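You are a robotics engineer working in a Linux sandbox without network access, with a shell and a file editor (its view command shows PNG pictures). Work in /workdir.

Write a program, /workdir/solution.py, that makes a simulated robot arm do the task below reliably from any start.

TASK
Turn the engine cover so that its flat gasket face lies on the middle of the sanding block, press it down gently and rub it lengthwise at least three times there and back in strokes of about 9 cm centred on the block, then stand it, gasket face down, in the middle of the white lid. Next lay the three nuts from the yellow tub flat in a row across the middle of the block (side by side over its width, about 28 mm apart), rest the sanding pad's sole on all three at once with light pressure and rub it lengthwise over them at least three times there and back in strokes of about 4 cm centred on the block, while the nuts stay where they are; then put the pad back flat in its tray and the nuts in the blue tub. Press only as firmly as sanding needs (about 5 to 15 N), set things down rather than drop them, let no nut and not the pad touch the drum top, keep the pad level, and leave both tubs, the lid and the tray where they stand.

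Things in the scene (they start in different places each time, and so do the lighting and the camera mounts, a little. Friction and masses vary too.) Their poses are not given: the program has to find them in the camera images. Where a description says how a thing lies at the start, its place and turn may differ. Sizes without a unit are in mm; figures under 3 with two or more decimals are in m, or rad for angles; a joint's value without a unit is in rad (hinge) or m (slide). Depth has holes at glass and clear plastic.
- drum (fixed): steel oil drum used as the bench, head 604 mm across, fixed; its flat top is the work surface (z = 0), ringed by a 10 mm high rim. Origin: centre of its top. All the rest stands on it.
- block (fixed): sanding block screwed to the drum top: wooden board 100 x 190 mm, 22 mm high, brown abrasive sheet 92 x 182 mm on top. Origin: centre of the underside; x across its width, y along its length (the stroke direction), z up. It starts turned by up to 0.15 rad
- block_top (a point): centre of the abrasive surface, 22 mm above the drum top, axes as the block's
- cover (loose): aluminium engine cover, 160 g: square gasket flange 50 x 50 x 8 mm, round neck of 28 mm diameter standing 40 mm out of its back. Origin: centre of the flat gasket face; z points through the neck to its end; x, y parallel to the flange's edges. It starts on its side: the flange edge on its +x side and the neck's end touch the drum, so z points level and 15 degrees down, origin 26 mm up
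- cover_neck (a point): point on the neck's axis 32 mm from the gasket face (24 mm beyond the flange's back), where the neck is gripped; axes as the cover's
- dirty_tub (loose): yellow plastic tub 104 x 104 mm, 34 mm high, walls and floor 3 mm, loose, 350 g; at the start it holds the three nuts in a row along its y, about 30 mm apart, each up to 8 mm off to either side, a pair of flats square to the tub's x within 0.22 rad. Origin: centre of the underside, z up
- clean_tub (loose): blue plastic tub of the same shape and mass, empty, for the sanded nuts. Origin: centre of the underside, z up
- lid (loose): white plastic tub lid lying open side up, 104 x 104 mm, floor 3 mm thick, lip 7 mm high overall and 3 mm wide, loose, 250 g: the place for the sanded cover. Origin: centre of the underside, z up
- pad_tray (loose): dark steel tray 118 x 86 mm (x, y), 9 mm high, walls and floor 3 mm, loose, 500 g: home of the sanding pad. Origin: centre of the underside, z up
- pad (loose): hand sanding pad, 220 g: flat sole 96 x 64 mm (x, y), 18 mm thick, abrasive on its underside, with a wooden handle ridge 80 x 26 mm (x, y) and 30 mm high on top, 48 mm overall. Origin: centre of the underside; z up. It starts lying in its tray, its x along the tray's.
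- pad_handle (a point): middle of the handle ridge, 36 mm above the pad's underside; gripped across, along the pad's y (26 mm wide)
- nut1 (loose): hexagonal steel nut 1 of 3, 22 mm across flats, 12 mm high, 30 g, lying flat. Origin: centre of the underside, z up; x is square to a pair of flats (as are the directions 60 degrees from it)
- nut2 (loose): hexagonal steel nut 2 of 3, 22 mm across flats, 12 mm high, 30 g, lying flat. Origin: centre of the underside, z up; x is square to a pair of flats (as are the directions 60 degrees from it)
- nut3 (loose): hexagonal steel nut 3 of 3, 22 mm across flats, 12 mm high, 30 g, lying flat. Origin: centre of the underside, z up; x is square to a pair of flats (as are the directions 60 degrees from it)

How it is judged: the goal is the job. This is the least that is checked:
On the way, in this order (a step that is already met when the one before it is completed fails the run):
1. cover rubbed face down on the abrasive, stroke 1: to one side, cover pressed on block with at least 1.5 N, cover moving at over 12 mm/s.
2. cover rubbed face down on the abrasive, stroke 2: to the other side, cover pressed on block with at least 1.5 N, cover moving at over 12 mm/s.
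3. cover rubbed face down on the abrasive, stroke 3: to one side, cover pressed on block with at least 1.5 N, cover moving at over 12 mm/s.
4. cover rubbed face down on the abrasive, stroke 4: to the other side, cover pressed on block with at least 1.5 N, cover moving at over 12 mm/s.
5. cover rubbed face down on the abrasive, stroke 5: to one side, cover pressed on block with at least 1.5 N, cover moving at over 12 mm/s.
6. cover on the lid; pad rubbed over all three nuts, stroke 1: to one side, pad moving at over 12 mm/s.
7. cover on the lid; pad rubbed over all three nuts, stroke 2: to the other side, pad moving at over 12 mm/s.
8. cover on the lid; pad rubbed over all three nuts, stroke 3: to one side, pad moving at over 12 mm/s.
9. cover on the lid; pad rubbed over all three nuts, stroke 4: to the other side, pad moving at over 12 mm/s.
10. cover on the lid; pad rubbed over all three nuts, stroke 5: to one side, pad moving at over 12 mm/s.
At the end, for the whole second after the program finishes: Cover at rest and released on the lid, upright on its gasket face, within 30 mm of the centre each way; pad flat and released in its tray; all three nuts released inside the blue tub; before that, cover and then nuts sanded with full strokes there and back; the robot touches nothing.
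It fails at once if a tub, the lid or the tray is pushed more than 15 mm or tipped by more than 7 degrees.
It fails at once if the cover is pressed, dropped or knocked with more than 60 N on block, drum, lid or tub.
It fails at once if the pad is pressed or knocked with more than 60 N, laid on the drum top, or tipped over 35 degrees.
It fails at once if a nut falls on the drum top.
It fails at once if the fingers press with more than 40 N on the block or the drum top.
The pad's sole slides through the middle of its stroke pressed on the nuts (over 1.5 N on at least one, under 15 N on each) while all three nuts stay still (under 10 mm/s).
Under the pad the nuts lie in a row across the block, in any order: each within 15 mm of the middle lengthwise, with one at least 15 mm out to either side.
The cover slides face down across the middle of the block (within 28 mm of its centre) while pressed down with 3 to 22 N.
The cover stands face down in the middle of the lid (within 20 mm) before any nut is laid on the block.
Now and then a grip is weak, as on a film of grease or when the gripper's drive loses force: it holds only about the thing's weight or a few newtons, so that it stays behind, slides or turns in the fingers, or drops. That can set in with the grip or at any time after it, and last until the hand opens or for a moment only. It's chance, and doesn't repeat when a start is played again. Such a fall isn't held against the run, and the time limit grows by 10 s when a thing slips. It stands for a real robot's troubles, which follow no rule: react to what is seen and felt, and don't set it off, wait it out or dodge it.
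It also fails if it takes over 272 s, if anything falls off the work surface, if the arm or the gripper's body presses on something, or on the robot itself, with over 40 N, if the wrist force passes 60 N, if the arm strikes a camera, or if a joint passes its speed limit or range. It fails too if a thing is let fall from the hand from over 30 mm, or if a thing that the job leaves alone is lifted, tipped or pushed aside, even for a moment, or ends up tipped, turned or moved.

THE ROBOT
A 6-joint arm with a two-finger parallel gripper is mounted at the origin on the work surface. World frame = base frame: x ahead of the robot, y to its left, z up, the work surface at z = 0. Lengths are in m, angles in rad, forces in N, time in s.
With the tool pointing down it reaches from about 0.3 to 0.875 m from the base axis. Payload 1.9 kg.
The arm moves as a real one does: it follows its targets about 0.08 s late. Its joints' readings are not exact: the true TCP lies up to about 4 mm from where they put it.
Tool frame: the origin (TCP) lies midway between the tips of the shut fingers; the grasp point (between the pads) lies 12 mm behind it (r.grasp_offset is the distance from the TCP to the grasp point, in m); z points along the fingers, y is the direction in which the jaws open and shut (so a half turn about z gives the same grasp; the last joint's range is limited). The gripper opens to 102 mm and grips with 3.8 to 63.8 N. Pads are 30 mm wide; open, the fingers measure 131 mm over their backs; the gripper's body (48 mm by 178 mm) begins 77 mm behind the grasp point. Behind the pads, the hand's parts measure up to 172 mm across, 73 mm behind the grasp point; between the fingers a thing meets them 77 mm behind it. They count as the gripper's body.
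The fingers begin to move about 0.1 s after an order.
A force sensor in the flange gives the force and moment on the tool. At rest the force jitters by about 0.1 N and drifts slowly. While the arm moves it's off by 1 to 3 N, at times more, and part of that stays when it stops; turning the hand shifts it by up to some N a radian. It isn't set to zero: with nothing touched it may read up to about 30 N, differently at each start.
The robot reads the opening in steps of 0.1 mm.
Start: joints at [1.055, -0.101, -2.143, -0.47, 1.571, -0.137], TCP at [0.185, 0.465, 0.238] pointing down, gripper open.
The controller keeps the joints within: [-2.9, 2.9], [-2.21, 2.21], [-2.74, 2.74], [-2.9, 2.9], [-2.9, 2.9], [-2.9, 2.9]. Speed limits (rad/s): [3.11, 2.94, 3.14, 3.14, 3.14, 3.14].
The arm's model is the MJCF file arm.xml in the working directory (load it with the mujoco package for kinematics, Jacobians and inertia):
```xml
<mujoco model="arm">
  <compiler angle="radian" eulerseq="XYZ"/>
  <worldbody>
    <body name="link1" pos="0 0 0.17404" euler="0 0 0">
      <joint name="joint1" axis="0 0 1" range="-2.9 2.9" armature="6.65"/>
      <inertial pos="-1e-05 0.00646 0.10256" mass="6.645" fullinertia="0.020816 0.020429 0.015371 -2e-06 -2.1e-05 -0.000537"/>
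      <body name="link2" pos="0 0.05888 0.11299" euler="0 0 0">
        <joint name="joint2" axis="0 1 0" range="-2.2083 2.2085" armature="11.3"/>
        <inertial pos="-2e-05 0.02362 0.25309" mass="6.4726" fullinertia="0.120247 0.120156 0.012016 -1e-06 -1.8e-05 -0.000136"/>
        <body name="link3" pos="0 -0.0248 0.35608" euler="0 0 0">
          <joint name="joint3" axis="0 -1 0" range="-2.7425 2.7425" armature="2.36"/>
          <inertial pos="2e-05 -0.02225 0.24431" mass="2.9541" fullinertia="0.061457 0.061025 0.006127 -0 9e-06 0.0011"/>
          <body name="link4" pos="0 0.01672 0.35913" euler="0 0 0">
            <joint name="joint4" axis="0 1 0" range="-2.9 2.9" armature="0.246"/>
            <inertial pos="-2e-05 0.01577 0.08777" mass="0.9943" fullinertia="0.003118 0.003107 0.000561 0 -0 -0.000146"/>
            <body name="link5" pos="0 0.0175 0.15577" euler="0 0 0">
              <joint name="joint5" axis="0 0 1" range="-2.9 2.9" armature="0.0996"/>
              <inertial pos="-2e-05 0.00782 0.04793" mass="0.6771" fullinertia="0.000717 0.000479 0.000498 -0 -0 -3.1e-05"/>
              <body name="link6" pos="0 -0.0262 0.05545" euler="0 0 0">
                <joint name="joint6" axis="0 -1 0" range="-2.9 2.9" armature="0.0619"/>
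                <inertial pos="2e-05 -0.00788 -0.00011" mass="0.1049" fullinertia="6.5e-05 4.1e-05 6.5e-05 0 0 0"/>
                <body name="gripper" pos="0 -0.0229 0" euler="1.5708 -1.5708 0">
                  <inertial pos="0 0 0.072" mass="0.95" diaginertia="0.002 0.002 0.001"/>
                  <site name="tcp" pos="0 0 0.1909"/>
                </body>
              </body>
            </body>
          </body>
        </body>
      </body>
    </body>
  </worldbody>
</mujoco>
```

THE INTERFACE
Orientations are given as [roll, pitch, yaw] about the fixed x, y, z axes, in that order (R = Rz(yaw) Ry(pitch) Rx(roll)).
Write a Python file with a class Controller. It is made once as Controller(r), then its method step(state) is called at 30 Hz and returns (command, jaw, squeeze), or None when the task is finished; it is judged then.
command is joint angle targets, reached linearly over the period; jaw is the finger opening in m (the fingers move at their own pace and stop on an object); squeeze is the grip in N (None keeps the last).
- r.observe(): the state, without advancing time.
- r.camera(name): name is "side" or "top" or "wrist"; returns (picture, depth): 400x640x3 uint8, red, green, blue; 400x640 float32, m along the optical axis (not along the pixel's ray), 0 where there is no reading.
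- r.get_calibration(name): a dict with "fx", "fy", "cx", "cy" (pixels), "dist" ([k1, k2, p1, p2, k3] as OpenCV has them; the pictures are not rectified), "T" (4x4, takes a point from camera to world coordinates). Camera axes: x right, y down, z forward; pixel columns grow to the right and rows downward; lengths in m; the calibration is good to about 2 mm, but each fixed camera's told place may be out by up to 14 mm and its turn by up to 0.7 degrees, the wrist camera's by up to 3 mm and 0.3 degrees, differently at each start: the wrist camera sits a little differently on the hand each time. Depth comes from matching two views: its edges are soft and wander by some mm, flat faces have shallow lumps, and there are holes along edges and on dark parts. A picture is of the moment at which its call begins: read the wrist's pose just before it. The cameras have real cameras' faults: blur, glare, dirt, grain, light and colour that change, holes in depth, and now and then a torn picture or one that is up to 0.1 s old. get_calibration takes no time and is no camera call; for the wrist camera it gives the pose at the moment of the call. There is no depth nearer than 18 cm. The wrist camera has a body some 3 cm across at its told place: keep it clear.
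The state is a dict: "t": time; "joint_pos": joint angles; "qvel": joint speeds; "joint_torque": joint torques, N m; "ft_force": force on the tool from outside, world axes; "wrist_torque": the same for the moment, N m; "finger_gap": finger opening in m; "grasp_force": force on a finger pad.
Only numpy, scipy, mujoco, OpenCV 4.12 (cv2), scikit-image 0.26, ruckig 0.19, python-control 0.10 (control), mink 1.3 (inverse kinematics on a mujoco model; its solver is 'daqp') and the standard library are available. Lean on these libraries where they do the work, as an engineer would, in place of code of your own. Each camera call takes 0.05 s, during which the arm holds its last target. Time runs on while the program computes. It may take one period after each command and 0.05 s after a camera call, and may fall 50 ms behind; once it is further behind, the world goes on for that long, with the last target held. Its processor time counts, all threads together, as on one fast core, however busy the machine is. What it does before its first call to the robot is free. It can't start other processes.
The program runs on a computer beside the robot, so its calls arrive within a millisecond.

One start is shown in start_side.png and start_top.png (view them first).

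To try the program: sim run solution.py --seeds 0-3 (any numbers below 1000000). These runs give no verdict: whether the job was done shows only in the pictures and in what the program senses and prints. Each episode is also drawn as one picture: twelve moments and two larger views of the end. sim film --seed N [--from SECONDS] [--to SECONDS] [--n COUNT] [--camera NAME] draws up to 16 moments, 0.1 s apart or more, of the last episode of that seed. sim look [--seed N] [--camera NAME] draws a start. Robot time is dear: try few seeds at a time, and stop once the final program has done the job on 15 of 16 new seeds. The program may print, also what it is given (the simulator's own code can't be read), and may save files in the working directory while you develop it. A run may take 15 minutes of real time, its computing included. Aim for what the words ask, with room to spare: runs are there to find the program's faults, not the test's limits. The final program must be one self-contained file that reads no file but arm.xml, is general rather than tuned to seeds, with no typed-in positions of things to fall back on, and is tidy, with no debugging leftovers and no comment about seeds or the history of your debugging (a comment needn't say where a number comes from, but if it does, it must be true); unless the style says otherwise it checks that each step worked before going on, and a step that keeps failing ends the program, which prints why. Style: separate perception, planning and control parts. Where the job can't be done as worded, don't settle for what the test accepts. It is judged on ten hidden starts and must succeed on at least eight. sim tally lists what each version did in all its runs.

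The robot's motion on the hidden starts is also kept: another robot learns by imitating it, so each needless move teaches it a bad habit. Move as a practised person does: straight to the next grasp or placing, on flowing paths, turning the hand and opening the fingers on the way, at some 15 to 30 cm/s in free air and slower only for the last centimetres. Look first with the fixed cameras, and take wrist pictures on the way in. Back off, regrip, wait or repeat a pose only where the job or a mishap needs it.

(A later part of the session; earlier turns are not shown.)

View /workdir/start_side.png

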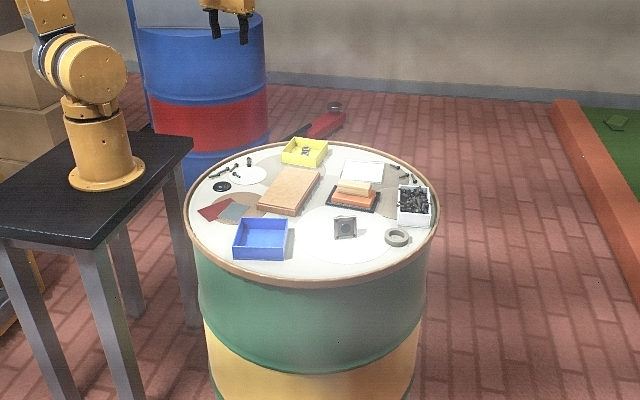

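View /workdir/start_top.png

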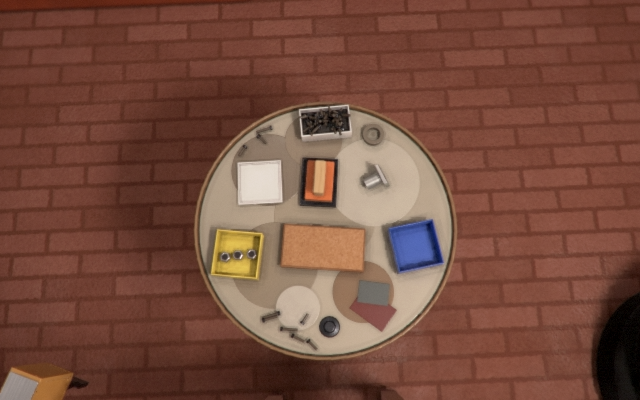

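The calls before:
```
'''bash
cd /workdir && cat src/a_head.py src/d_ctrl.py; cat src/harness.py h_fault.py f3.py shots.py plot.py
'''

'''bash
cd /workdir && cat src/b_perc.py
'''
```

```text
"""Sand an engine cover and three nuts on a sanding block.

Parts, in order: shapes of the things, perception, planning, control, and the job itself.
Lengths are in m, angles in rad, forces in N.
"""
import os
from collections import Counter, deque
from dataclasses import dataclass, replace
from itertools import product

import cv2
import mujoco
import numpy as np
from scipy import ndimage
from scipy.optimize import least_squares
from scipy.spatial.transform import Rotation

cv2.setNumThreads(1)

DT = 1 / 30
UP = np.array([0.0, 0.0, 1.0])


class Failure(Exception):
    """The job cannot go on."""


class Mishap(Exception):
    """A step went wrong and may be tried again."""


def wrap(angle, period=2 * np.pi):
    return (angle + period / 2) % period - period / 2


def unit(v):
    return v / np.linalg.norm(v)


def turn(rotvec):
    return cv2.Rodrigues(np.asarray(rotvec, float))[0]


def rot_z(angle):
    return turn(angle * UP)


def heading(angle):
    return np.array([np.cos(angle), np.sin(angle), 0.0])


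def azimuth(v):
    return np.arctan2(v[1], v[0])


# ======================================================================================
# Shapes: signed distance from points (n x 3, in the thing's own frame) to its surface
# ======================================================================================

DRUM_RADIUS, DRUM_RIM = 0.302, 0.01
BLOCK_TOP = 0.022
FLOOR = 0.003                     # floor thickness of the tubs, the lid and the tray
NUT_WIDTH, NUT_HEIGHT = 0.022, 0.012
FLANGE, NECK_WIDTH = 0.008, 0.028
HANDLE_WIDTH, HANDLE_HEIGHT = 0.026, 0.036
FINGER_WIDTH, FINGER_THICKNESS = 0.03, 0.015
UPRIGHT = 0.12                    # a thing tilted by less counts as standing level
FINGERTIP = 0.0115                # how far the tips reach beyond the grasp point


def _rectangle(size_x, size_y):
    def outline(p):
        a, b = np.abs(p[:, 0]) - size_x / 2, np.abs(p[:, 1]) - size_y / 2
        return np.hypot(np.maximum(a, 0), np.maximum(b, 0)) + np.minimum(np.maximum(a, b), 0)
    return outline


def _hexagon(p):
    x, y = np.abs(p[:, 0]), np.abs(p[:, 1])
    return np.maximum(x, 0.5 * x + 0.866 * y) - NUT_WIDTH / 2


def _neck(p):
    return np.hypot(p[:, 0], p[:, 1]) - NECK_WIDTH / 2


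def _prism(p, outline, z0, z1):
    side, cap = outline(p), np.abs(p[:, 2] - (z0 + z1) / 2) - (z1 - z0) / 2
    return np.hypot(np.maximum(side, 0), np.maximum(cap, 0)) + np.minimum(np.maximum(side, cap), 0)


@dataclass(frozen=True)
class Shape:
    size: tuple                   # of the bounding box, which stands on the origin
    prisms: tuple                 # (outline, height) of the parts, each standing on the origin
    hollow: callable = None       # outline of a vessel's inside

    def distance(self, p):
        solid = np.min([_prism(p, outline, 0, height) for outline, height in self.prisms], axis=0)
        return np.maximum(solid, -_prism(p, self.hollow, FLOOR, 1)) if self.hollow else solid


def _vessel(x, y, height):
    return Shape((x, y, height), ((_rectangle(x, y), height),), _rectangle(x - 0.006, y - 0.006))


BLOCK = Shape((0.1, 0.19, BLOCK_TOP), ((_rectangle(0.1, 0.19), BLOCK_TOP),))
PAD = Shape((0.096, 0.064, 0.048), ((_rectangle(0.096, 0.064), 0.018), (_rectangle(0.08, HANDLE_WIDTH), 0.048)))
COVER = Shape((0.05, 0.05, 0.048), ((_rectangle(0.05, 0.05), FLANGE), (_neck, 0.048)))
NUT = Shape((NUT_WIDTH, 0.0254, NUT_HEIGHT), ((_hexagon, NUT_HEIGHT),))
TUB, LID, TRAY = _vessel(0.104, 0.104, 0.034), _vessel(0.104, 0.104, 0.007), _vessel(0.118, 0.086, 0.009)


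@dataclass(frozen=True, eq=False)
class Thing:
    """A shape at a place."""
    shape: Shape
    pos: np.ndarray
    rot: np.ndarray

    def to_local(self, points):
        return (points - self.pos) @ self.rot

    def to_world(self, points):
        return np.asarray(points) @ self.rot.T + self.pos

    def distance(self, points):
        return self.shape.distance(self.to_local(points))

    def sideways_distance(self, points):
        """Level distance from each point to the walls of an upright thing that reach as high as it."""
        local = self.to_local(points)
        solid = np.min([np.where(local[:, 2] < height + 0.001, outline(local), 1) for outline, height in self.shape.prisms], axis=0)
        return np.maximum(solid, -self.shape.hollow(local)) if self.shape.hollow else solid

    def footprint(self, points):
        """The points' places on the rectangle that lies under the thing's bounding box, and its half sides."""
        axes = rot_z(self.yaw)[:2, :2]
        return (np.atleast_2d(points)[:, :2] - self.centre[:2]) @ axes, np.abs(axes.T @ self.rot[:2]) @ self.shape.size / 2

    def covers(self, points, margin=0.0):
        local, half = self.footprint(points)
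        return (np.abs(local[:, 0]) < half[0] + margin) & (np.abs(local[:, 1]) < half[1] + margin)

    def outline_points(self):
        """Corners and edge middles of the bounding box."""
        steps = np.indices((3, 3, 2)).reshape(3, -1).T * [0.5, 0.5, 1] - [0.5, 0.5, 0]
        points = steps * self.shape.size
        if self.shape is COVER:
            points[points[:, 2] > 0, :2] *= NECK_WIDTH / COVER.size[0]
        return self.to_world(points)

    def shifted(self, step):
        return replace(self, pos=self.pos + step)

    @property
    def yaw(self):
        return azimuth(self.rot[:, 0])

    @property
    def tilt(self):
        return np.arccos(np.clip(self.rot[2, 2], -1, 1))

    @property
    def centre(self):
        return self.to_world([0, 0, self.shape.size[2] / 2])

    @property
    def top(self):
        return self.centre[2] + np.abs(self.rot[2]) @ self.shape.size / 2

    @property
    def bottom(self):
        return 2 * self.centre[2] - self.top

    @property
    def radius(self):
        return np.linalg.norm(self.shape.size) / 2


def standing(shape, place, yaw, z=0.0):
    return Thing(shape, np.array([place[0], place[1], z]), rot_z(yaw))


def lying_cover(place, yaw, z=0.0):
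    """The cover on its side, centred over `place`, its neck pointing along `yaw`."""
    pos = np.array([place[0], place[1], z + 0.026]) - 0.023 * heading(yaw)
    return Thing(COVER, pos, rot_z(yaw) @ turn([0, np.radians(105), 0]))


# ======================================================================================
# Control
# ======================================================================================

SPEED, ACCELERATION = 0.29, 0.8
TURN_SPEED, TURN_ACCELERATION = 1.8, 5.0
RAMP = 0.55                       # time to get up to speed
LAG = 0.11                        # from giving a target to the arm's being there


def smooth(time, span):
    """Share of a move done after `time`: smooth ramps, which do not set the arm swinging, and a cruise between."""
    ramp = min(RAMP, span / 2)

    def run_up(t):
        u = np.clip(t / ramp, 0, 1)
        return ramp * u ** 3 * (1 - u / 2) + np.maximum(t - ramp, 0)
    time = np.clip(time, 0, span)
    return (run_up(time) - run_up(time - span + ramp)) / (span - ramp)


def swing(time, span):
    """The same for a stroke, which turns back at its end."""
    return (1 - np.cos(np.pi * np.clip(time / span, 0, 1))) / 2


def slowing(time, span):
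    """The same for coming to a stop."""
    return 1 - (1 - np.clip(time / span, 0, 1)) ** 2


def time_to(share, span):
    times = np.linspace(0, span, 101)
    return np.interp(share, smooth(times, span), times)


def duration(step):
    """Time that a smooth move by `step` takes."""
    def time(way, speed, acceleration):
        return way / speed + RAMP if way > speed * RAMP else 2 * np.sqrt(1.5 * way / acceleration)
    return max(time(np.linalg.norm(step[:3]), SPEED, ACCELERATION), time(np.linalg.norm(step[3:]), TURN_SPEED, TURN_ACCELERATION), 0.1)


class Motion:
    """The hand's target pose as a sum of smooth moves, which flow into each other where they overlap."""

    def __init__(self, pose):
        self.base, self.moves, self.clock = pose, [], 0.0

    def add(self, step, start=0.0, time=None, profile=smooth):
        """Add a move, by default from now and at full pace; returns when it ends."""
        step = np.r_[step, np.zeros(6 - len(step))]
        start, time = max(start, self.clock), time or duration(step)
        self.moves.append((step, start, time, profile))
        return start + time

    def nudge(self, step):
        self.base = self.base + np.r_[step, np.zeros(6 - len(step))]

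    def halt(self, pose):
        self.base, self.moves = pose, []

    def advance(self, time):
        self.clock += time
        self.base = sum((step * profile(span, span) for step, start, span, profile in self.moves if start + span <= self.clock), self.base)
        self.moves = [move for move in self.moves if move[1] + move[2] > self.clock]

    def pose(self, ahead=0.0):
        return sum((step * profile(self.clock + ahead - start, span) for step, start, span, profile in self.moves), self.base)

    @property
    def goal(self):
        return self.pose(np.inf)

    @property
    def end(self):
        return max([start + span for _, start, span, _ in self.moves], default=self.clock)


class Hand:
    """Moves the hand and watches its senses. The generators yield once per control period."""
    JOINT_SPEED = 2.3
    BUMP = 11.0                   # change of force that stops a move in free air
    FIRM = 0.88                   # share of the ordered grip below which it counts as weak
    CREEP = 0.006                 # speed at which things are set down
    PRESS_GAIN = 1.5e-5           # m per period and N of force error
    RELIEF = 0.00017              # lift at a stroke's end, where the thing sticks for a moment
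    LEVEL_GAIN = 0.002            # rad per period and N m of moment

    def __init__(self, arm, state):
        self.arm, self.planner = arm, None
        self.joints = np.array(state["joint_pos"])
        self.motion = Motion(make_pose(*arm.forward(self.joints)))
        self.jaw, self.squeeze = state["finger_gap"], None
        self.held = None          # the thing between the fingers, in the hand's frame
        self.held_gap = 0.0       # the fingers' opening on it
        self.taken_at = None      # the pose in which it was gripped
        self.resting = False      # whether it stands on something
        self.faltered = False     # whether the grip's force has sagged since
        self.clear_at = 0.0       # when the hand will have left what it last touched
        self.drum_height = 0.0    # where the joints' readings put the drum top
        self.targets = deque([self.motion.pose()] * 5, maxlen=5)
        self.wrenches = deque(maxlen=10)
        self.sense(state)
        self.usual_force = self.wrenches[-1][:3].copy()

    def sense(self, state):
        self.state = state
        self.wrenches.append(np.r_[state["ft_force"], state["wrist_torque"]])
        if self.held and state["grasp_force"] < self.FIRM * self.squeeze:
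            self.faltered = True

    def command(self):
        """The next joint targets; the motion slows down if a joint would come near its speed limit."""
        for pace in (1.0, 0.8, 0.6, 0.4, 0.2):
            pose = self.motion.pose(pace * DT)
            joints = self.arm.inverse(displaced(pose, self.drum_height * UP), self.joints)
            if joints is None or np.any(np.abs(joints) > self.arm.limits - 0.01):
                raise Failure("the arm cannot follow its path")
            if np.abs(joints - self.joints).max() < self.JOINT_SPEED * DT:
                break
        self.motion.advance(pace * DT)
        self.targets.append(pose)
        self.joints = joints
        return joints, self.jaw, self.squeeze

    @property
    def gap(self):
        return self.state["finger_gap"]

    @property
    def actual(self):
        return displaced(make_pose(*self.arm.forward(self.state["joint_pos"])), -self.drum_height * UP)

    def tick(self, touching=False):
        """Let one period pass; it is a mishap if the held thing is gone or, unless `touching`, if the hand bumps."""
        yield
        if self.held and self.gap < self.held_gap - 0.006:
            self.held_gap = 0.0
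            self.brake()
            raise Mishap("it slipped out of the fingers")
        if touching:
            self.clear_at = self.motion.clock + 0.4
        change = self.wrenches[-1][:3] - self.usual_force
        if self.motion.clock > self.clear_at and np.linalg.norm(change) > self.BUMP:
            self.motion.halt(displaced(self.targets[0], 0.002 * unit(change)))
            raise Mishap("the hand bumped into something")
        self.usual_force += (0.08 if self.motion.clock > self.clear_at else 0.5) * change

    def until(self, time, touching=False):
        while self.motion.clock < time:
            yield from self.tick(touching)

    def finish(self, early=0.0):
        yield from self.until(self.motion.end - early)

    def brake(self):
        """Come to a stop shortly, without going any lower."""
        pose = self.motion.pose()
        velocity = (pose - self.targets[-2]) / DT
        velocity[2] = max(velocity[2], 0.0)
        self.motion.halt(pose)
        self.motion.add(velocity * 0.15, time=0.3, profile=slowing)

    def set_drum_height(self, height):
        """Take up a better estimate without a jump."""
        change, self.drum_height = (height - self.drum_height) * UP, height
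        self.motion.nudge(-change)
        self.motion.add(change, time=0.3)

    # ---- in free air

    def travel(self, goal, over=0.0):
        """Set off for `goal` in one arc over all that is in the way, arriving above it at least `over` high.

        Returns when the sideways part will end.
        """
        start, now = self.motion.goal, self.motion.clock
        sideways = (goal - start) * [1, 1, 0, 1, 1, 1]
        span = duration(sideways)
        times = np.linspace(0, span, 25)
        points = [finger_points(max(self.jaw, self.gap))[::2], BODY_POINTS[::2]]
        points += [self.held.outline_points()] if self.held else []
        bow = self.planner.bow(start, np.r_[goal[:2], max(goal[2], over), goal[3:]])
        needed, done, left = self.planner.route(start, goal, bow, np.vstack(points), smooth(times, span))
        needed[(done < 0.001) | (left < 0.001)] = 0
        needed[-1] = over
        apex = max(goal[2], needed.max() + 0.005, over + 0.015)
        rise, fall = apex - start[2], apex - goal[2]
        rise_time, fall_time = duration(rise * UP), duration(fall * UP)
        if rise > 0:
            set_off = max(0.0, np.max(time_to((needed - start[2]) / rise, rise_time) - times))
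        else:
            set_off, rise_time = 0.0, max(rise_time, span)
        passed = set_off + times - time_to((apex - needed) / max(fall, 1e-6), fall_time)
        sink = max(np.max(passed[needed > goal[2]], initial=0.0), set_off + span - fall_time, rise_time - 0.3)
        self.motion.add(rise * UP, now, rise_time)
        self.motion.add(-fall * UP, now + sink, fall_time)
        self.motion.add(bow, now + set_off, span, lambda time, span: arch(smooth(time, span)))
        return self.motion.add(sideways, now + set_off, span)

    # ---- near things

    def feel_contact(self):
        """The change of wrench since a moment ago if it tells of touching something below, else None."""
        before = np.median(list(self.wrenches)[-8:-2], axis=0)
        change = self.wrenches[-1] - before
        touched = change[2] > 4.0 or (change[2] > 1.5 and np.linalg.norm(change[3:]) > 0.2)
        return before if touched else None

    def move_in(self, goal, last, speed=0.05):
        """From `last` short of it, bring the open fingers slowly to `goal`."""
        yield from self.finish(0.3)
        alert = self.motion.clock + 0.3
        end = self.motion.add(last, time=0.35 + np.linalg.norm(last) / speed)
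        while self.motion.clock < end:
            yield from self.tick()
            if self.motion.clock > alert and self.feel_contact() is not None:
                short = self.actual[2] - goal[2]
                self.motion.halt(displaced(self.targets[0], 0.002 * UP))
                if short > 0.004:
                    raise Mishap("a finger came down on something")
                return

    def grip(self, thing, widths, squeeze):
        """Shut the fingers on a thing whose width lies between `widths`; a grip that feels weak is taken anew."""
        opening = self.jaw
        for _ in range(3):
            self.jaw, self.squeeze = 0.0, squeeze
            gaps = deque(maxlen=4)
            for count in range(30):
                yield from self.tick(touching=True)
                gaps.append(self.gap)
                if count > 6 and np.ptp(gaps) < 0.00035:
                    break
            if not widths[0] - 0.003 < self.gap < widths[1] + 0.003:
                self.jaw = opening
                yield from self.until(self.motion.clock + 0.25, touching=True)
                raise Mishap(f"the fingers shut to {1000 * gaps[-1]:.0f} mm")
            if self.state["grasp_force"] > self.FIRM * squeeze:
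                self.taken_at, self.held_gap = self.motion.goal, self.gap
                self.held, self.resting, self.faltered = in_hand(thing, self.taken_at), True, False
                return
            yield from self.release(opening)
        raise Mishap("the grip stays weak")

    def release(self, opening):
        """Open the fingers; returns the thing where it is left."""
        thing = self.held and in_world(self.held, self.motion.goal)
        self.held, self.jaw = None, opening
        clear = min(opening - 0.002, self.gap + 0.008)
        for _ in range(30):
            yield from self.tick(touching=True)
            if self.gap > clear:
                break
        return thing

    def touch_down(self, pose, doubt):
        """Carry the held thing to where `pose` puts it, give or take `doubt` in height, and lower it until it touches.

        Returns how much higher than `pose` that was, and the wrench just before.
        """
        self.faltered &= self.held is not None
        trusted, self.resting = not self.faltered, False
        above = displaced(pose, (0.013 + doubt) * UP)
        lifted = self.motion.goal - pose
        if trusted or np.abs(np.delete(lifted, 2)).max() > 0.005 or lifted[2] > 0.02:
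            self.travel(above)
        near = self.motion.end - 0.3
        while self.motion.clock < near:
            yield from self.tick()
            if trusted and self.faltered and np.linalg.norm((self.motion.pose() - self.taken_at)[:2]) < 0.004:
                self.motion.halt(self.motion.pose())
                raise Mishap("the grip went weak on lifting")
        doubt += 0.005 * self.faltered          # it may hang lower now
        end = self.motion.add(min(0.0, pose[2] + doubt + 0.001 - self.motion.goal[2]) * UP, time=0.85)
        yield from self.until(self.motion.clock + 0.25)
        while self.motion.pose()[2] > pose[2] - 0.015:
            if self.motion.clock > end - 0.3:
                self.motion.nudge(-self.CREEP * DT * UP)
            yield from self.tick(touching=True)
            before = self.feel_contact()
            if before is not None:
                self.motion.halt(np.r_[self.motion.goal[:2], self.targets[1][2], self.motion.goal[3:]])
                self.resting = True
                return self.actual[2] - pose[2], before
        self.resting = True
        raise Mishap("it gave way in the fingers as it was set down")

    def press(self, zero, force):
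        """Hold the downward force for one period; `zero` is the wrench without contact."""
        error = self.wrenches[-1][2] - zero[2] - force
        self.motion.nudge(np.clip(error, -12, 12) * self.PRESS_GAIN * UP)
        yield from self.tick(touching=True)

    def rub(self, zero, force, stroke, time, levelling=False):
        """Press with `force` and make three strokes there and back along `stroke`, centred on the present place.

        With `levelling` the hand gives way to the moment about the stroke's line, so that the load spreads evenly.
        Returns whether the grip held and the force stayed on.
        """
        axis, lowest = unit(stroke), self.actual[2] - 0.004
        steady = 0
        while steady < 4:
            yield from self.press(zero, force)
            steady = steady + 1 if self.wrenches[-1][2] - zero[2] > 0.65 * force else 0
            if self.faltered or self.motion.pose()[2] < lowest:
                return False
        for share in (0.5, -1, 1, -1, 1, -1, 1, -0.5):
            span = time * np.sqrt(abs(share))
            end = self.motion.add(share * stroke, time=span, profile=swing)
            self.motion.add(self.RELIEF * UP, end - 0.2, 0.2)
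            self.motion.add(-self.RELIEF * UP, end + 0.1, 0.2)
            loads = []
            while self.motion.clock < end - DT / 2:
                if self.faltered or self.actual[2] < lowest:
                    self.brake()
                    return False
                wrench = self.wrenches[-1] - zero
                sliding = end - self.motion.clock < span - 0.3
                if sliding:
                    loads.append(wrench[2])
                if sliding and levelling:
                    self.motion.nudge(np.r_[0, 0, 0, self.LEVEL_GAIN * np.clip(wrench[3:] @ axis, -0.3, 0.3) * axis[:2]])
                yield from self.press(zero, force)
            if abs(share) == 1 and np.median(loads) < 0.5 * force:
                return False
        return True




# ---------------- development harness (not part of the solution)
import pickle, time as _time, traceback
_Base = Controller
class _R:
    def __init__(s, r, shots): s.r, s.shots = r, shots
    def __getattr__(s, n): return getattr(s.r, n)
    def camera(s, n):
        st = s.r.observe(); c = s.r.get_calibration(n); im, de = s.r.camera(n)
        s.shots.append(dict(n=n, st=st, c=c, im=im, de=de)); return im, de
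class Controller(_Base):
    def __init__(s, r):
        np.set_printoptions(precision=4, suppress=True)
        s.shots, s.log = [], []; s.r = _R(r, s.shots)
        super().__init__(s.r); s.phase = None; s.t0 = 0
    def stack(s):
        g, names = s.steps, []
        while g is not None and hasattr(g, 'gi_code'):
            names.append(g.gi_code.co_name); g = g.gi_yieldfrom
        return '/'.join(n for n in names[1:] if n not in ('tick', 'until', 'finish', 'press', 'attempt'))
    def step(s, st):
        t = _time.process_time()
        try: out = super().step(st)
        except Exception:
            traceback.print_exc(); out = None
        ph = s.stack()
        if ph != s.phase: s.phase, s.t0 = ph, st['t']
        s.log.append(dict(st, phase=ph, cpu=_time.process_time() - t, cmd=s.hand.motion.pose(), act=s.hand.actual, jaw=s.hand.jaw, sq=s.hand.squeeze, held=s.hand.held is not None))
        if st['t'] - s.t0 > 15: print('WATCHDOG', ph); out = None
        if out is not None: out = HOOK(s, st, ph, st['t'] - s.t0, out)
        if out is None:
            k = int(abs(s.shots[0]['c']['T'][0][3]) * 1e6)
            pickle.dump((s.shots, s.log), open(f'data/run_{k}.pkl', 'wb')); print('saved', k)
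        return out
def HOOK(s, st, ph, dt, out): return out
# FAULTS: (phase substring, occurrence, condition, kind)
_seen = {}; _st = dict(last=None, until=-1, kind=None, done=set())
def HOOK(s, st, ph, dt, out):
    if ph != _st['last']: _seen[ph] = _seen.get(ph, 0) + 1; _st['last'] = ph
    h = s.hand
    for i, (name, occ, when, kind, dur) in enumerate(FAULTS):
        if i in _st['done'] or not ph.endswith(name) or _seen[ph] < occ or not h.held: continue
        if when(np.linalg.norm((h.actual - h.taken_at)[:2]), dt):
            _st['done'].add(i); _st.update(until=st['t'] + dur, kind=kind); print(f"   INJECT {kind} {st['t']:.1f} {ph}")
    if st['t'] < _st['until'] and h.held:
        if _st['kind'] == 'open': return out[0], h.held_gap + 0.004 if h.held_gap else 0.03, out[2]
        return out[0], out[1], 3.8
    return out
FAULTS = [('sand_cover/touch_down', 1, lambda d, t: d > 0.07, 'open', 0.25),
          ('lay_nuts/put_nut/touch_down', 1, lambda d, t: d > 0.022, 'open', 0.15),
          ('lay_nuts/put_nut/touch_down', 3, lambda d, t: d > 0.03, 'open', 0.15),
          ('use_pad/touch_down', 1, lambda d, t: d > 0.02 and t > 0.8, 'open', 0.25),
          ('stow_nuts/put_nut/touch_down', 1, lambda d, t: d > 0.085, 'open', 0.15)]
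from plot import *
import cv2
from v1 import col
def show(k,ts,out='m.png',depth=False):
    sh,log=load(k); w=[s for s in sh if s['n']=='wrist']; ims=[]
    for t in ts:
        s=min(w,key=lambda s:abs(s['st']['t']-t)); im=s['im'][:320,:,::-1].copy(); cv2.putText(im,'%s %.1f'%(k,s['st']['t']),(5,20),0,.6,(0,255,255),2); ims.append(im)
        if depth: ims.append(col(s)[:320])
    return ims
def save(ims,out='m.png'):
    while len(ims)%3: ims.append(ims[0]*0)
    cv2.imwrite(out,np.vstack([np.hstack(ims[i:i+3]) for i in range(0,len(ims),3)]))
if __name__=='__main__': save(show(sys.argv[1],[float(a) for a in sys.argv[2:]]))
import pickle,sys,glob,os,numpy as np,matplotlib; matplotlib.use('Agg'); import matplotlib.pyplot as plt
def load(k=None):
    f=f'data/run_{k}.pkl' if k and k!='-' else max(glob.glob('data/run_*'),key=os.path.getmtime)
    return pickle.load(open(f,'rb'))
if __name__=='__main__':
    sh,log=load(sys.argv[1] if len(sys.argv)>1 else None)
    t0,t1=(float(sys.argv[2]),float(sys.argv[3])) if len(sys.argv)>3 else (0,999)
    F0=log[0]['ft_force'];M0=log[0]['wrist_torque']
    log=[l for l in log if t0<=l['t']<=t1]; g=lambda k:np.array([l[k] for l in log]); t=g('t')
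    fig,ax=plt.subplots(6,1,figsize=(19,13),sharex=True)
    ax[0].plot(t,g('ft_force')-F0); ax[1].plot(t,g('wrist_torque')-M0); ax[2].plot(t,g('act')[:,2]*1e3,t,g('cmd')[:,2]*1e3)
    ax[3].plot(t,g('finger_gap')*1e3,t,g('grasp_force')); ax[4].plot(t[1:],np.linalg.norm(np.diff(g('act')[:,:3],axis=0),axis=1)/np.diff(t)); ax[4].plot(t,g('cpu'))
    ax[5].plot(t,(g('act')-g('cmd'))[:,2]*1e3 if t1<999 else g('act')[:,[0,1,5]])
    p=None
    for l in log:
        if l['phase']!=p: p=l['phase']; [a.axvline(l['t'],c='k',lw=.3) for a in ax]; ax[2].text(l['t'],ax[2].get_ylim()[1],p.split('/')[-1],rotation=90,va='top',size=8)
    for a,n in zip(ax,['F','M','z','gap,grip','speed,cpu','x y yaw / zerr']): a.set_ylabel(n); a.grid(axis='y')
    plt.tight_layout(); plt.savefig('m.png',dpi=100)
```

```text
# ======================================================================================
# Perception
# ======================================================================================

PAINT = 0.0009                    # stains and scraps make the drum top look this much higher than it is


@dataclass
class View:
    """Points seen by a camera, in the world frame, levelled on the drum top."""
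    points: np.ndarray
    eye: np.ndarray
    colours: np.ndarray = None
    lift: float = 0.0             # height at which the drum top appeared before levelling

    def near(self, centre, radius):
        offset = self.points[:, :2] - centre[:2]
        return self.points[np.einsum("ij,ij->i", offset, offset) < radius ** 2]


class Lens:
    """Turns one camera's depth pictures into points."""

    def __init__(self, calibration):
        c = calibration
        self.matrix = np.array([[c["fx"], 0, c["cx"]], [0, c["fy"], c["cy"]], [0, 0, 1]])
        self.dist = np.asarray(c["dist"], float)
        rays = cv2.initInverseRectificationMap(self.matrix, self.dist, np.eye(3), np.eye(3), (640, 400), cv2.CV_32FC1)
        self.rays = np.dstack([*rays, np.ones((400, 640), np.float32)])

    def project(self, points):
        """Pixels (column, row) of points given in the camera's frame."""
        return cv2.projectPoints(np.asarray(points, float), np.zeros(3), np.zeros(3), self.matrix, self.dist)[0][:, 0]

    def view(self, depth, pose, picture=None, max_step=None):
        """Points near the work surface; pixels on depth steps over `max_step` are left out."""
        good = depth > 0
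        if max_step:
            kernel = np.ones((3, 3), np.uint8)
            good &= cv2.dilate(depth, kernel) - cv2.erode(np.where(good, depth, np.float32(9)), kernel) < max_step
        points = cv2.transform(self.rays * depth[..., None], pose[:3])
        good &= (points[..., 2] > -0.04) & (points[..., 2] < 0.1)
        index = np.flatnonzero(good)
        colours = None if picture is None else picture.reshape(-1, 3).take(index, 0)
        return View(points.reshape(-1, 3).take(index, 0), pose[:3, 3], colours)


def level(view, sample, bands):
    """Correct the view's heights so that the plane through most of `sample` is the drum top."""
    if len(sample) < 200:
        raise Mishap("the picture shows too little of the drum top")
    middle = sample[:, :2].mean(axis=0)
    design = np.c_[sample[:, :2] - middle, np.ones(len(sample))]
    counts, edges = np.histogram(sample[:, 2], np.arange(-0.03, 0.03, 0.001))
    plane = np.array([0, 0, edges[np.argmax(ndimage.gaussian_filter1d(counts * 1.0, 1.5))]])
    for band in bands:
        inside = np.abs(sample[:, 2] - design @ plane) < band
        plane = np.linalg.lstsq(design[inside], sample[inside, 2], rcond=None)[0]
    lift = plane[2] - PAINT
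    points = view.points.copy()
    points[:, 2] -= (points[:, :2] - middle) @ plane[:2] + lift
    return View(points, view.eye - lift * UP, view.colours, lift)


class Grid:
    """A square map of the work surface, indexed [x, y]."""

    def __init__(self, centre, half, cell):
        self.cell, self.count = cell, 2 * int(half / cell) + 1
        self.origin = np.asarray(centre[:2]) - cell * (self.count // 2)

    def index(self, points):
        return np.clip(np.rint((points[:, :2] - self.origin) / self.cell).astype(int), 0, self.count - 1).T

    def place(self, index):
        return np.r_[self.origin + np.asarray(index) * self.cell, 0.0]

    def points(self):
        xy = np.indices((self.count, self.count)).reshape(2, -1).T * self.cell + self.origin
        return np.c_[xy, np.zeros(len(xy))]

    def average(self, points, values, blur=0.6):
        """Mean of `values` in each cell; gaps take the value of their surroundings."""
        i, j = self.index(points)
        total, count = (np.bincount(i * self.count + j, w, self.count ** 2).reshape(self.count, -1).astype(np.float32)
                        for w in (values, None))

        def spread(image):
            return cv2.GaussianBlur(image, (0, 0), blur) + 0.01 * cv2.GaussianBlur(image, (0, 0), 3)
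        return spread(total) / (spread(count) + 1e-9)


def _refine(thing, residuals, freedoms):
    """Move a thing so as to lessen `residuals(thing)`; what the data leave open stays as it was."""
    pivot, radius = thing.centre, thing.radius

    def moved(x):
        dx, dy, spin, dz, roll, pitch = np.r_[x - 1, np.zeros(6 - freedoms)] * 1e-3
        rot = turn(np.array([roll, pitch, spin]) / radius)
        return Thing(thing.shape, rot @ (thing.pos - pivot) + pivot + [dx, dy, dz], rot @ thing.rot)

    result = least_squares(lambda x: np.r_[residuals(moved(x)), 0.1 * (x - 1)], np.ones(freedoms),
                           loss="cauchy", xtol=0.02, ftol=1e-3, max_nfev=12)
    return moved(result.x), result.fun[:-freedoms]


def _thin(points, count):
    return points[::len(points) // count + 1].astype(float)


def fit_surface(thing, view, noise, others=(), free=False):
    """Fit a thing's surface to the points around it: place and turn, or all six freedoms if `free`.

    Returns the thing and the share of these points that it does not explain.
    """
    points = _thin(view.near(thing.centre, thing.radius + 0.008), 5000)
    points = _thin(points[np.abs(thing.distance(points)) < 0.009], 1200)
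    for other in others:
        points = points[other.distance(points) > np.minimum(thing.distance(points), 2.5 * noise)]
    points = _thin(points[points[:, 2] > (FLOOR + 0.001 if thing.shape.hollow else 0.003)], 450)
    if len(points) < 25:
        return thing, 1.0
    found, residuals = _refine(thing, lambda t: t.distance(points) / noise, 6 if free else 3)
    return found, float(np.mean(np.abs(residuals) > 2.5))


def fit_outline(thing, view, noise, others=(), reach=0.009):
    """Fit the outlines of a level thing's flat tops: rays that end on a top lie inside, those that pass it outside.

    Returns the thing and the share of the rays near an outline that lie on its wrong side.
    """
    points = _thin(view.near(thing.centre, thing.radius + 0.02), 7000)
    for other in others:
        points = points[other.distance(points) > 0.002]  if other.top > thing.top - 0.004 else points
    layers = []
    for outline, height in thing.shape.prisms:
        top = thing.pos[2] + height
        rays = points[points[:, 2] < top + 0.004]
        side = np.where(rays[:, 2] > top - 0.0035, 1, -1)
        rays = rays + (view.eye - rays) * ((top - rays[:, 2]) / (view.eye[2] - rays[:, 2]))[:, None]
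        close = np.flatnonzero(np.abs(outline(thing.to_local(rays))) < reach)
        close = close[::len(close) // 900 + 1]
        layers.append((outline, rays[close], side[close]))
    sides = np.concatenate([side for _, _, side in layers])
    if min(np.sum(sides > 0), np.sum(sides < 0)) < 20:
        return thing, 1.0

    def residuals(t):
        return np.concatenate([np.logaddexp(0, 2 * side * outline(t.to_local(rays)) / noise) / 2 for outline, rays, side in layers])

    found, wrong = _refine(thing, residuals, 3)
    return found, float(np.mean(wrong > 1.5))


def fit(thing, view, noise, others=()):
    by_outline = thing.shape in (BLOCK, PAD, NUT)
    return (fit_outline if by_outline else fit_surface)(thing, view, noise, others)


class Finder:
    """Finds a thing anywhere in a height map by matching turned templates of it."""
    CELL = 0.003

    def __init__(self, build, yaws):
        self.build, self.yaws = build, yaws
        radius = max(part.radius for part in build((0, 0), 0.0))
        grid = Grid((0, 0), radius + 0.012, self.CELL)
        fine = Grid((0, 0), radius + 0.012, 0.001)
        points = fine.points()
        height = np.zeros(len(points), np.float32)
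        for z in np.arange(0.001, 0.056, 0.001):
            height[np.min([part.distance(points + z * UP) for part in build((0, 0), 0.0)], axis=0) < 0.0009] = z
        height = height.reshape(fine.count, -1)
        blurred = cv2.GaussianBlur(height, (0, 0), 2.7)
        mask = np.float32(ndimage.distance_transform_edt(height == 0) < 10)
        lookups = [tuple(fine.index(grid.points() @ rot_z(yaw))) for yaw in yaws]
        self.templates = [blurred[lookup].reshape(grid.count, -1) for lookup in lookups]
        self.masks = [mask[lookup].reshape(grid.count, -1) for lookup in lookups]

    def misfits(self, height):
        """Squared difference for each turn and cell, as a share of that on the bare drum."""
        edge = len(self.masks[0]) // 2
        padded = np.pad(height, edge)
        return np.array([(cv2.matchTemplate(padded ** 2, mask, cv2.TM_CCORR)
                          - 2 * cv2.matchTemplate(padded, template * mask, cv2.TM_CCORR))
                         / np.sum(template ** 2 * mask) + 1
                         for template, mask in zip(self.templates, self.masks)])

    def contrasts(self, image):
        """Mean under the thing less the mean just around it, for each turn and cell."""
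        padded = np.pad(image, len(self.masks[0]) // 2, mode="edge")
        maps = []
        for template, mask in zip(self.templates, self.masks):
            inside = np.float32(template > 0.3 * template.max())
            border = inside * (ndimage.distance_transform_edt(inside) < 6)
            around = mask * (1 - inside)
            maps.append(cv2.matchTemplate(padded, border / border.sum() - around / around.sum(), cv2.TM_CCORR))
        return np.array(maps)

    def best(self, costs, grid, allowed):
        costs = np.where(allowed, costs, np.inf)
        k, i, j = np.unravel_index(np.argmin(costs), costs.shape)
        return self.build(grid.place((i, j)), self.yaws[k])[0], costs[k, i, j]


class Survey:
    """Finds everything on the drum in a view of the top camera."""

    def __init__(self):
        self.block = Finder(lambda at, yaw: [standing(BLOCK, at, yaw)], np.linspace(-0.2, 0.2, 5))
        self.tub = Finder(lambda at, yaw: [standing(TUB, at, yaw)], np.arange(12) * np.pi / 24)
        self.lid = Finder(lambda at, yaw: [standing(LID, at, yaw)], np.arange(12) * np.pi / 24)
        self.pad = Finder(lambda at, yaw: [standing(PAD, at, yaw, FLOOR), standing(TRAY, at, yaw)], np.arange(18) * np.pi / 18)
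        self.cover = Finder(lambda at, yaw: [lying_cover(at, yaw)], np.arange(24) * np.pi / 12)

    @staticmethod
    def drum_centre(view):
        grid = Grid(np.median(view.points, axis=0), 0.8, 0.005)
        seen = np.zeros((grid.count, grid.count), np.uint8)
        seen[tuple(grid.index(view.points))] = 1
        seen = cv2.morphologyEx(seen, cv2.MORPH_CLOSE, np.ones((3, 3), np.uint8))
        inset = ndimage.distance_transform_edt(ndimage.binary_fill_holes(seen))
        return grid.place(np.unravel_index(np.argmax(inset), inset.shape))

    def __call__(self, view):
        centre = self.drum_centre(view)
        view = level(view, view.near(centre, DRUM_RADIUS - 0.02)[::5], (0.009, 0.006, 0.005, 0.004))
        grid = Grid(centre, DRUM_RADIUS + 0.015, Finder.CELL)
        cells = grid.points()
        from_centre = np.linalg.norm(cells - centre, axis=1).reshape(grid.count, -1)
        height = np.where(from_centre < DRUM_RADIUS, grid.average(view.points, view.points[:, 2]), np.float32(0))
        red, green, blue = (grid.average(view.points, view.colours[:, k]) for k in range(3))
        free = from_centre < DRUM_RADIUS - 0.025
        things = {}

        def footprint(thing, margin):
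            return thing.covers(cells, margin).reshape(free.shape)

        def take(name, finder, costs, limit):
            thing, cost = finder.best(costs, grid, free)
            if cost > limit:
                raise Mishap(f"the top camera does not show the {name}")
            things[name] = thing if name == "lid" else fit(thing, view, 0.003)[0]
            free[footprint(thing, 0.015)] = False
            return cost

        take("block", self.block, self.block.misfits(height), 0.2)
        tubs = self.tub.misfits(height)
        for name, tint in (("yellow tub", np.minimum(red, green) - blue), ("blue tub", blue - red)):
            take(name, self.tub, tubs - np.clip(cv2.blur(tint, (25, 25)) / 200, -0.3, 0.3), 0.5)
        take("pad", self.pad, self.pad.misfits(height), 0.15)
        things["tray"] = standing(TRAY, things["pad"].pos, things["pad"].yaw)
        take("cover", self.cover, self.cover.misfits(height), 0.35)

        # The lid stands hardly higher than the depth's noise, so its whiteness counts as well.
        taken = np.any([footprint(thing, 0.007) for thing in things.values()], axis=0)
        low = np.where(taken, np.float32(0), np.clip(height, -0.004, 0.007))
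        white = np.log(np.minimum(np.minimum(red, green), blue) + 10)
        white -= np.median(white[free])
        unlike = np.float32(taken | (height > 0.012) | (white < -0.3) | (from_centre > DRUM_RADIUS - 0.01))
        evidence = self.lid.contrasts(low / 0.003 + np.maximum(white, 0) / 0.3) - 6 * cv2.blur(unlike, (25, 25))
        lid_is_plain = take("lid", self.lid, -evidence, -0.25) < -0.9

        # The nuts lie in a row along one of the yellow tub's axes: make that its y.
        tub = things["yellow tub"]
        inside = tub.covers(view.points, -0.012)
        local = tub.to_local(view.points[inside & (view.points[:, 2] > 0.009)])
        if np.sum(local[:, 0] ** 2) > np.sum(local[:, 1] ** 2):
            things["yellow tub"] = standing(TUB, tub.pos, tub.yaw + np.pi / 2)

        clutter = np.where(taken | footprint(things["lid"], 0.007), np.float32(0), cv2.GaussianBlur(height, (0, 0), 0.8))
        clutter[clutter < 0.0045] = 0
        clutter[from_centre > DRUM_RADIUS - 0.012] = np.maximum(clutter, DRUM_RIM)[from_centre > DRUM_RADIUS - 0.012]
        return Scene(centre, grid, height, clutter, things, lid_is_plain)

    def find_lid(self, scene, view):
        """Look for the lid in a wrist view, where its height is plain; tells whether it was found."""
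        cells = scene.grid.points()
        shape = scene.clutter.shape
        low = np.clip(scene.grid.average(view.points, view.points[:, 2]), 0, 0.005)
        taken = np.any([thing.covers(cells, 0.004) for thing in scene.all(scene.things["lid"])], axis=0).reshape(shape)
        seen = np.zeros(shape, np.float32)
        seen[tuple(scene.grid.index(view.points))] = 1
        allowed = cv2.blur(seen * ~taken, (23, 23)) > 0.85
        low[taken | (scene.clutter > 0.008)] = 0
        lid, cost = self.lid.best(-self.lid.contrasts(low), scene.grid, allowed)
        if cost > -0.0018:
            return False
        scene.things["lid"] = lid
        return scene.refine("lid", view)


class Scene:
    """What is known about the things on the drum."""
    FIXTURES = ("block", "yellow tub", "blue tub", "lid", "tray")
    NOISE = 0.0009                # of the wrist camera's points

    def __init__(self, centre, grid, height, clutter, things, lid_is_plain):
        self.centre, self.grid, self.height, self.clutter = centre, grid, height, clutter
        self.things, self.lid_is_plain = things, lid_is_plain
        self.nuts = []
        self.registered = False
        self.fresh = []           # things just seen from close by, which need no further look
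        self.nuts_found = False
        self.seen_from = {}       # from how far aside each fixture was last seen
        self._spread = {}

    def all(self, but=None):
        return [thing for thing in [*self.things.values(), *self.nuts] if thing is not but]

    def remove(self, thing):
        self.things = {name: other for name, other in self.things.items() if other is not thing}
        self.nuts = [nut for nut in self.nuts if nut is not thing]

    def stands_in(self, name, vessel, tolerance):
        thing, vessel = self.things[name], self.things[vessel]
        offset = vessel.to_local(thing.pos) - FLOOR * UP
        return thing.tilt < 0.03 and abs(offset[2]) < 0.002 and np.abs(offset).max() < tolerance

    def missing(self):
        """The name of a loose thing whose place is not known, if there is one."""
        lost = [name for name in ("cover", "pad") if name not in self.things]
        return lost[0] if lost else "third nut" if self.nuts_found and len(self.nuts) < 3 else None

    def clutter_height(self, points, margin):
        if margin not in self._spread:
            size = 2 * round(margin / self.grid.cell) + 1
            self._spread[margin] = cv2.dilate(self.clutter, cv2.getStructuringElement(cv2.MORPH_ELLIPSE, (size, size)))
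        return self._spread[margin][tuple(self.grid.index(points))]

    def skyline(self, points, margin, but=None):
        """Height of the highest thing within `margin` of each point."""
        heights = self.clutter_height(points, margin)
        for thing in self.all(but):
            inside = thing.covers(points, margin)
            if thing.shape.hollow:
                heights = np.maximum(heights, np.where(thing.covers(points, -0.003 - margin), FLOOR, inside * thing.top))
            else:
                heights = np.maximum(heights, inside * thing.top)
        return heights

    def support(self, points):
        """Height of the surface on which a thing at each point would rest."""
        heights = np.zeros(len(points))
        for name in self.FIXTURES:
            heights[self.things[name].covers(points)] = BLOCK_TOP if name == "block" else FLOOR
        return heights

    def level(self, view):
        sample = view.points[::25]
        sample = sample[np.linalg.norm(sample[:, :2] - self.centre[:2], axis=1) < DRUM_RADIUS - 0.02]
        return level(view, sample[self.skyline(sample, 0.006) == 0], (0.004, 0.002, 0.0013))

    def register(self, view):
        """Shift all that the top camera saw to where the wrist camera sees it."""
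        points = view.near(self.centre, DRUM_RADIUS)
        raised = points[:, 2] > 0.007
        points = np.vstack([_thin(points[raised], 700), _thin(points[~raised], 1200)])
        i, j = np.clip(self.grid.index(points), 11, self.grid.count - 12)
        steps = np.arange(-11, 12)
        under = self.height[i - steps[:, None, None], j - steps[:, None]]
        cost = np.minimum(np.abs(under - points[:, 2]), 0.012).mean(axis=2)
        cost = cv2.resize(cost, None, fx=5, fy=5, interpolation=cv2.INTER_CUBIC)
        shift = np.r_[(np.array(np.unravel_index(np.argmin(cost), cost.shape)) - 57) / 5 * self.grid.cell, 0]
        self.things = {name: thing.shifted(shift) for name, thing in self.things.items()}
        self.centre, self.grid.origin = self.centre + shift, self.grid.origin + shift[:2]

    def in_sight(self, thing, view):
        """Share of the thing's footprint that the view shows, with nothing lying over it."""
        points = view.points[::3 if thing.shape is NUT else 12]
        points = points[thing.covers(points) & (points[:, 2] < thing.top + 0.005)]
        local, half = thing.footprint(points)
        return np.mean(np.histogram2d(local[:, 0], local[:, 1], 5, np.c_[-half, half])[0] > 0)

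    def refine(self, name, view):
        """Update a thing from a wrist view; tells whether it was seen about where it was expected."""
        thing = self.things[name]
        found, misfit = fit(thing, view, self.NOISE, self.all(but=thing))
        if np.linalg.norm(found.centre - thing.centre) > 0.003:
            found, misfit = fit(found, view, self.NOISE, self.all(but=thing))
        if misfit < 0.25 and name not in self.FIXTURES:
            found = self.settle(fit_surface(found, view, self.NOISE, self.all(but=thing), free=True)[0], found)
        if misfit < 0.25:
            self.things[name] = found
        return misfit < 0.25

    def improve(self, name, view):
        """Update a fixture if the view shows it well, and from no farther off than before."""
        thing = self.things[name]
        away = np.linalg.norm((thing.pos - view.eye)[:2])
        if away < self.seen_from.get(name, 0.3) + 0.02 and self.in_sight(thing, view) > (0.55 if away < 0.1 else 0.85):
            if self.refine(name, view):
                self.seen_from[name] = away

    @staticmethod
    def settle(loose, resting):
        """`resting`, a pose on a level surface, unless the freely fitted pose `loose` is plainly another."""
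        same = abs(loose.tilt - resting.tilt) < (0.1 if loose.shape is COVER else 0.035) and abs(loose.top - resting.top) < 0.004
        return resting if same else loose

    def strays(self, view, centre, radius):
        """Points near a place that belong to no known thing but the nuts."""
        points = view.near(centre, radius)
        points = points[points[:, 2] > 0.006]
        for thing in self.things.values():
            points = points[thing.distance(points) > 0.0035]
        return points[points[:, 2] > self.clutter_height(points, 0.006) * 1.3]

    def spot_nuts(self, view, centre, radius):
        """First guesses at the nuts that lie flat near a place."""
        points = self.strays(view, centre, radius)
        points = points[np.abs(points[:, 2] - self.support(points) - NUT_HEIGHT) < 0.0025]
        grid = Grid(centre, radius + 0.01, 0.001)
        tops = np.zeros((grid.count, grid.count), np.uint8)
        tops[tuple(grid.index(points))] = 1
        tops = cv2.morphologyEx(tops, cv2.MORPH_CLOSE, np.ones((3, 3), np.uint8))
        disc = cv2.getStructuringElement(cv2.MORPH_ELLIPSE, (23, 23)).astype(np.float32)
        fill = cv2.filter2D(np.float32(tops), -1, disc / disc.sum())
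        nuts = []
        while fill.max() > 0.45 and len(nuts) < 3:
            i, j = np.unravel_index(np.argmax(fill), fill.shape)
            cv2.circle(fill, (int(j), int(i)), 19, 0, -1)
            place = grid.place((i, j))
            around = (points[:, :2] - place[:2]) @ [1, 1j]
            corners = around[(np.abs(around) > 0.009) & (np.abs(around) < 0.0135)]
            yaw = np.angle(np.sum(np.exp(6j * np.angle(corners)))) / 6 + np.pi / 6
            nuts.append(standing(NUT, place, yaw, self.support(place[None])[0]))
        return nuts

    def find_nuts(self, view, centre, radius):
        """The nuts that lie flat near a place."""
        self.nuts_found = True
        guesses = self.spot_nuts(view, centre, radius)
        fits = [fit_outline(nut, view, 0.0007, [other for other in guesses if other is not nut], 0.004) for nut in guesses]
        return [nut for nut, misfit in fits if misfit < 0.08]

    def heaps(self, view):
        """Connected groups of points that belong to no known thing, the largest first."""
        points = self.strays(view, self.centre, DRUM_RADIUS - 0.006)
        for nut in self.nuts:
            points = points[nut.distance(points) > 0.0035]
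        cells = np.zeros_like(self.clutter, bool)
        index = tuple(self.grid.index(points))
        cells[index] = True
        labels = ndimage.label(ndimage.binary_dilation(cells))[0][index]
        counts = np.bincount(labels)
        return [points[labels == label] for label in np.argsort(-counts)[:5] if counts[label] > 120]

    def identify(self, shape, points, view):
        """The pose of a shape that explains a heap of points, or None."""
        centre, top = points.mean(axis=0), np.percentile(points[:, 2], 98)
        extent = np.max(cv2.minAreaRect(np.ascontiguousarray(points[:, :2], np.float32))[1])
        if not 0.6 * min(shape.size[:2]) < extent < 1.15 * np.linalg.norm(shape.size) + 0.05 * (shape is PAD):
            return None
        floor = self.support(centre[None])[0]
        if top - floor < 0.8 * min(shape.size):
            return None
        if shape is COVER:
            guesses = [standing(COVER, centre, yaw, top - 0.048) for yaw in (0, 0.5, 1)]
            guesses += [lying_cover(centre, k * np.pi / 4, top - 0.05) for k in range(8)]
        elif shape is PAD:
            guesses = [standing(PAD, centre, k * np.pi / 6, top - 0.05) for k in range(6)]
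        else:
            middle = np.r_[centre[:2], top - 0.011]
            rots = [rot_z(k * np.pi / 4) @ turn([0, tilt, 0]) for tilt, count in ((np.pi / 2, 4), (0.6, 8)) for k in range(count)]
            guesses = [Thing(NUT, middle - 0.006 * rot[:, 2], rot) for rot in rots]
        points = _thin(points, 300)
        fits = []
        for guess in guesses:
            for noise in (0.004, 0.0012):
                guess, residuals = _refine(guess, lambda t: t.distance(points) / noise, 6)
            fits.append((np.mean(np.minimum(np.abs(residuals), 3)), guess))
        error, thing = min(fits, key=lambda option: option[0])
        if error > 0.9 or thing.centre[2] < floor + 0.003:
            return None
        if shape is NUT:
            return thing if thing.rot[2, 2] > 0 else Thing(NUT, thing.to_world([0, 0, NUT_HEIGHT]), thing.rot @ turn([np.pi, 0, 0]))
        if thing.tilt > 1 and shape is COVER:
            return self.settle(thing, fit(lying_cover(thing.centre, azimuth(thing.rot[:, 2]), floor), view, self.NOISE, self.all())[0])
        floor += NUT_HEIGHT * (shape is PAD and thing.pos[2] > floor + 0.008)
        return self.settle(thing, fit(standing(shape, thing.pos, thing.yaw, floor), view, self.NOISE, self.all())[0])

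    def take_stock(self, view, place):
        """Find anew the loose things in a view from over `place`; returns those that have moved and are far from it."""
        def close(thing):
            return np.linalg.norm((thing.centre - place)[:2]) < 0.08

        def better(thing):
            """A thing far off is not seen well enough to correct what was known of it."""
            same = [old for old in before if old.shape is thing.shape and np.linalg.norm(old.centre - thing.centre) < 0.005]
            return same[0] if same and not close(thing) else thing

        before, shapes = self.all(), {"pad": PAD, "cover": COVER}
        for name, thing in list(self.things.items()):
            if name in self.FIXTURES:
                self.improve(name, view)
            elif self.in_sight(thing, view) > 0.65 and not self.refine(name, view):
                del self.things[name]
        hidden = self.nuts = [nut for nut in self.nuts if self.in_sight(nut, view) < 0.6]
        for name, shape in shapes.items():
            if name not in self.things:
                found = next(filter(None, (self.identify(shape, heap, view) for heap in self.heaps(view))), None)
                if found:
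                    self.things[name] = found
        if self.nuts_found:
            seen = self.find_nuts(view, self.centre, DRUM_RADIUS - 0.012)
            self.nuts = seen + [nut for nut in hidden if all(np.linalg.norm(nut.pos - other.pos) > 0.018 for other in seen)]
            for heap in self.heaps(view):
                found = len(self.nuts) < 3 and self.identify(NUT, heap, view)
                if found:
                    self.nuts.append(found)
        self.things.update({name: better(self.things[name]) for name in shapes if name in self.things})
        self.nuts = [better(nut) for nut in self.nuts[:3]]
        changed = [thing for thing in self.all() if thing.shape in (PAD, COVER, NUT) and thing not in before]
        self.fresh = [thing for thing in changed if close(thing)]
        return [thing for thing in changed if not close(thing)]


def picture_shift(before, after, pixel):
    """By how many pixels the edges around `pixel` have moved between two pictures."""
    def edges(picture, half_rows, half_columns):
        column, row = np.rint(pixel).astype(int)
        patch = picture[row - half_rows:row + half_rows + 1, column - half_columns:column + half_columns + 1]
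        light = cv2.GaussianBlur(np.log(np.float32(patch).mean(axis=2) + 15), (0, 0), 1.2)
        return np.sqrt(np.hypot(cv2.Sobel(light, -1, 1, 0), cv2.Sobel(light, -1, 0, 1)))

    match = cv2.matchTemplate(edges(after, 44, 29), edges(before, 24, 26), cv2.TM_CCOEFF_NORMED)
    print("match", match.max())
    return abs(np.unravel_index(np.argmax(match), match.shape)[0] - 20) if match.max() > 0.25 else np.inf


class WristCamera:
    """The wrist camera, its mount corrected by where it shows the fingertips."""

    def __init__(self, calibration):
        self.lens = Lens(calibration)
        self.offsets = [], []     # measured errors of the told place, along the picture's rows and columns

    def calibrate(self, depth, pose, tip, rot, gap):
        """The fingers are too near to have depth, so their outline is the edge of a hole."""
        def pixel(point):
            local = (tip + rot @ point - pose[:3, 3]) @ pose[:3, :3]
            return np.r_[self.lens.project([local])[0], local[2]]

        hole = cv2.medianBlur(np.uint8(depth < 0.19), 3)
        errors = []
        for side in (-1, 1):
            column, row, distance = pixel([FINGER_WIDTH / 2, side * (gap / 2 + 0.006), 0])
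            c, r = int(column), int(row)
            errors.append(r - 14.5 + np.median(np.sum(1 - hole[r - 14:r + 14, c - 28:c - 4], axis=0)) - row)
        scale = -distance / self.lens.matrix[0, 0]
        if abs(errors[0] - errors[1]) < 3 and abs(errors[0]) < 11:
            self.offsets[1].append(np.mean(errors) * scale)
        if gap > 0.065:           # else the hole beside one finger reaches to the other
            column, row, _ = pixel([0, -gap / 2, 0])
            c, r = int(column), int(row)
            error = c - 14.5 + np.median(np.sum(hole[r - 14:r + 14, c - 14:c + 14], axis=1)) - column
            if abs(error) < 10:
                self.offsets[0].append(error * scale)

    def corrected(self, pose):
        pose = pose.copy()
        pose[:3, 3] += pose[:3, :2] @ [np.median(offsets or [0]) for offsets in self.offsets]
        return pose

    def pixel(self, point, pose):
        pose = self.corrected(pose)
        return self.lens.project([(point - pose[:3, 3]) @ pose[:3, :3]])[0]

    def view(self, depth, pose):
        return self.lens.view(depth, self.corrected(pose), max_step=0.008)
```

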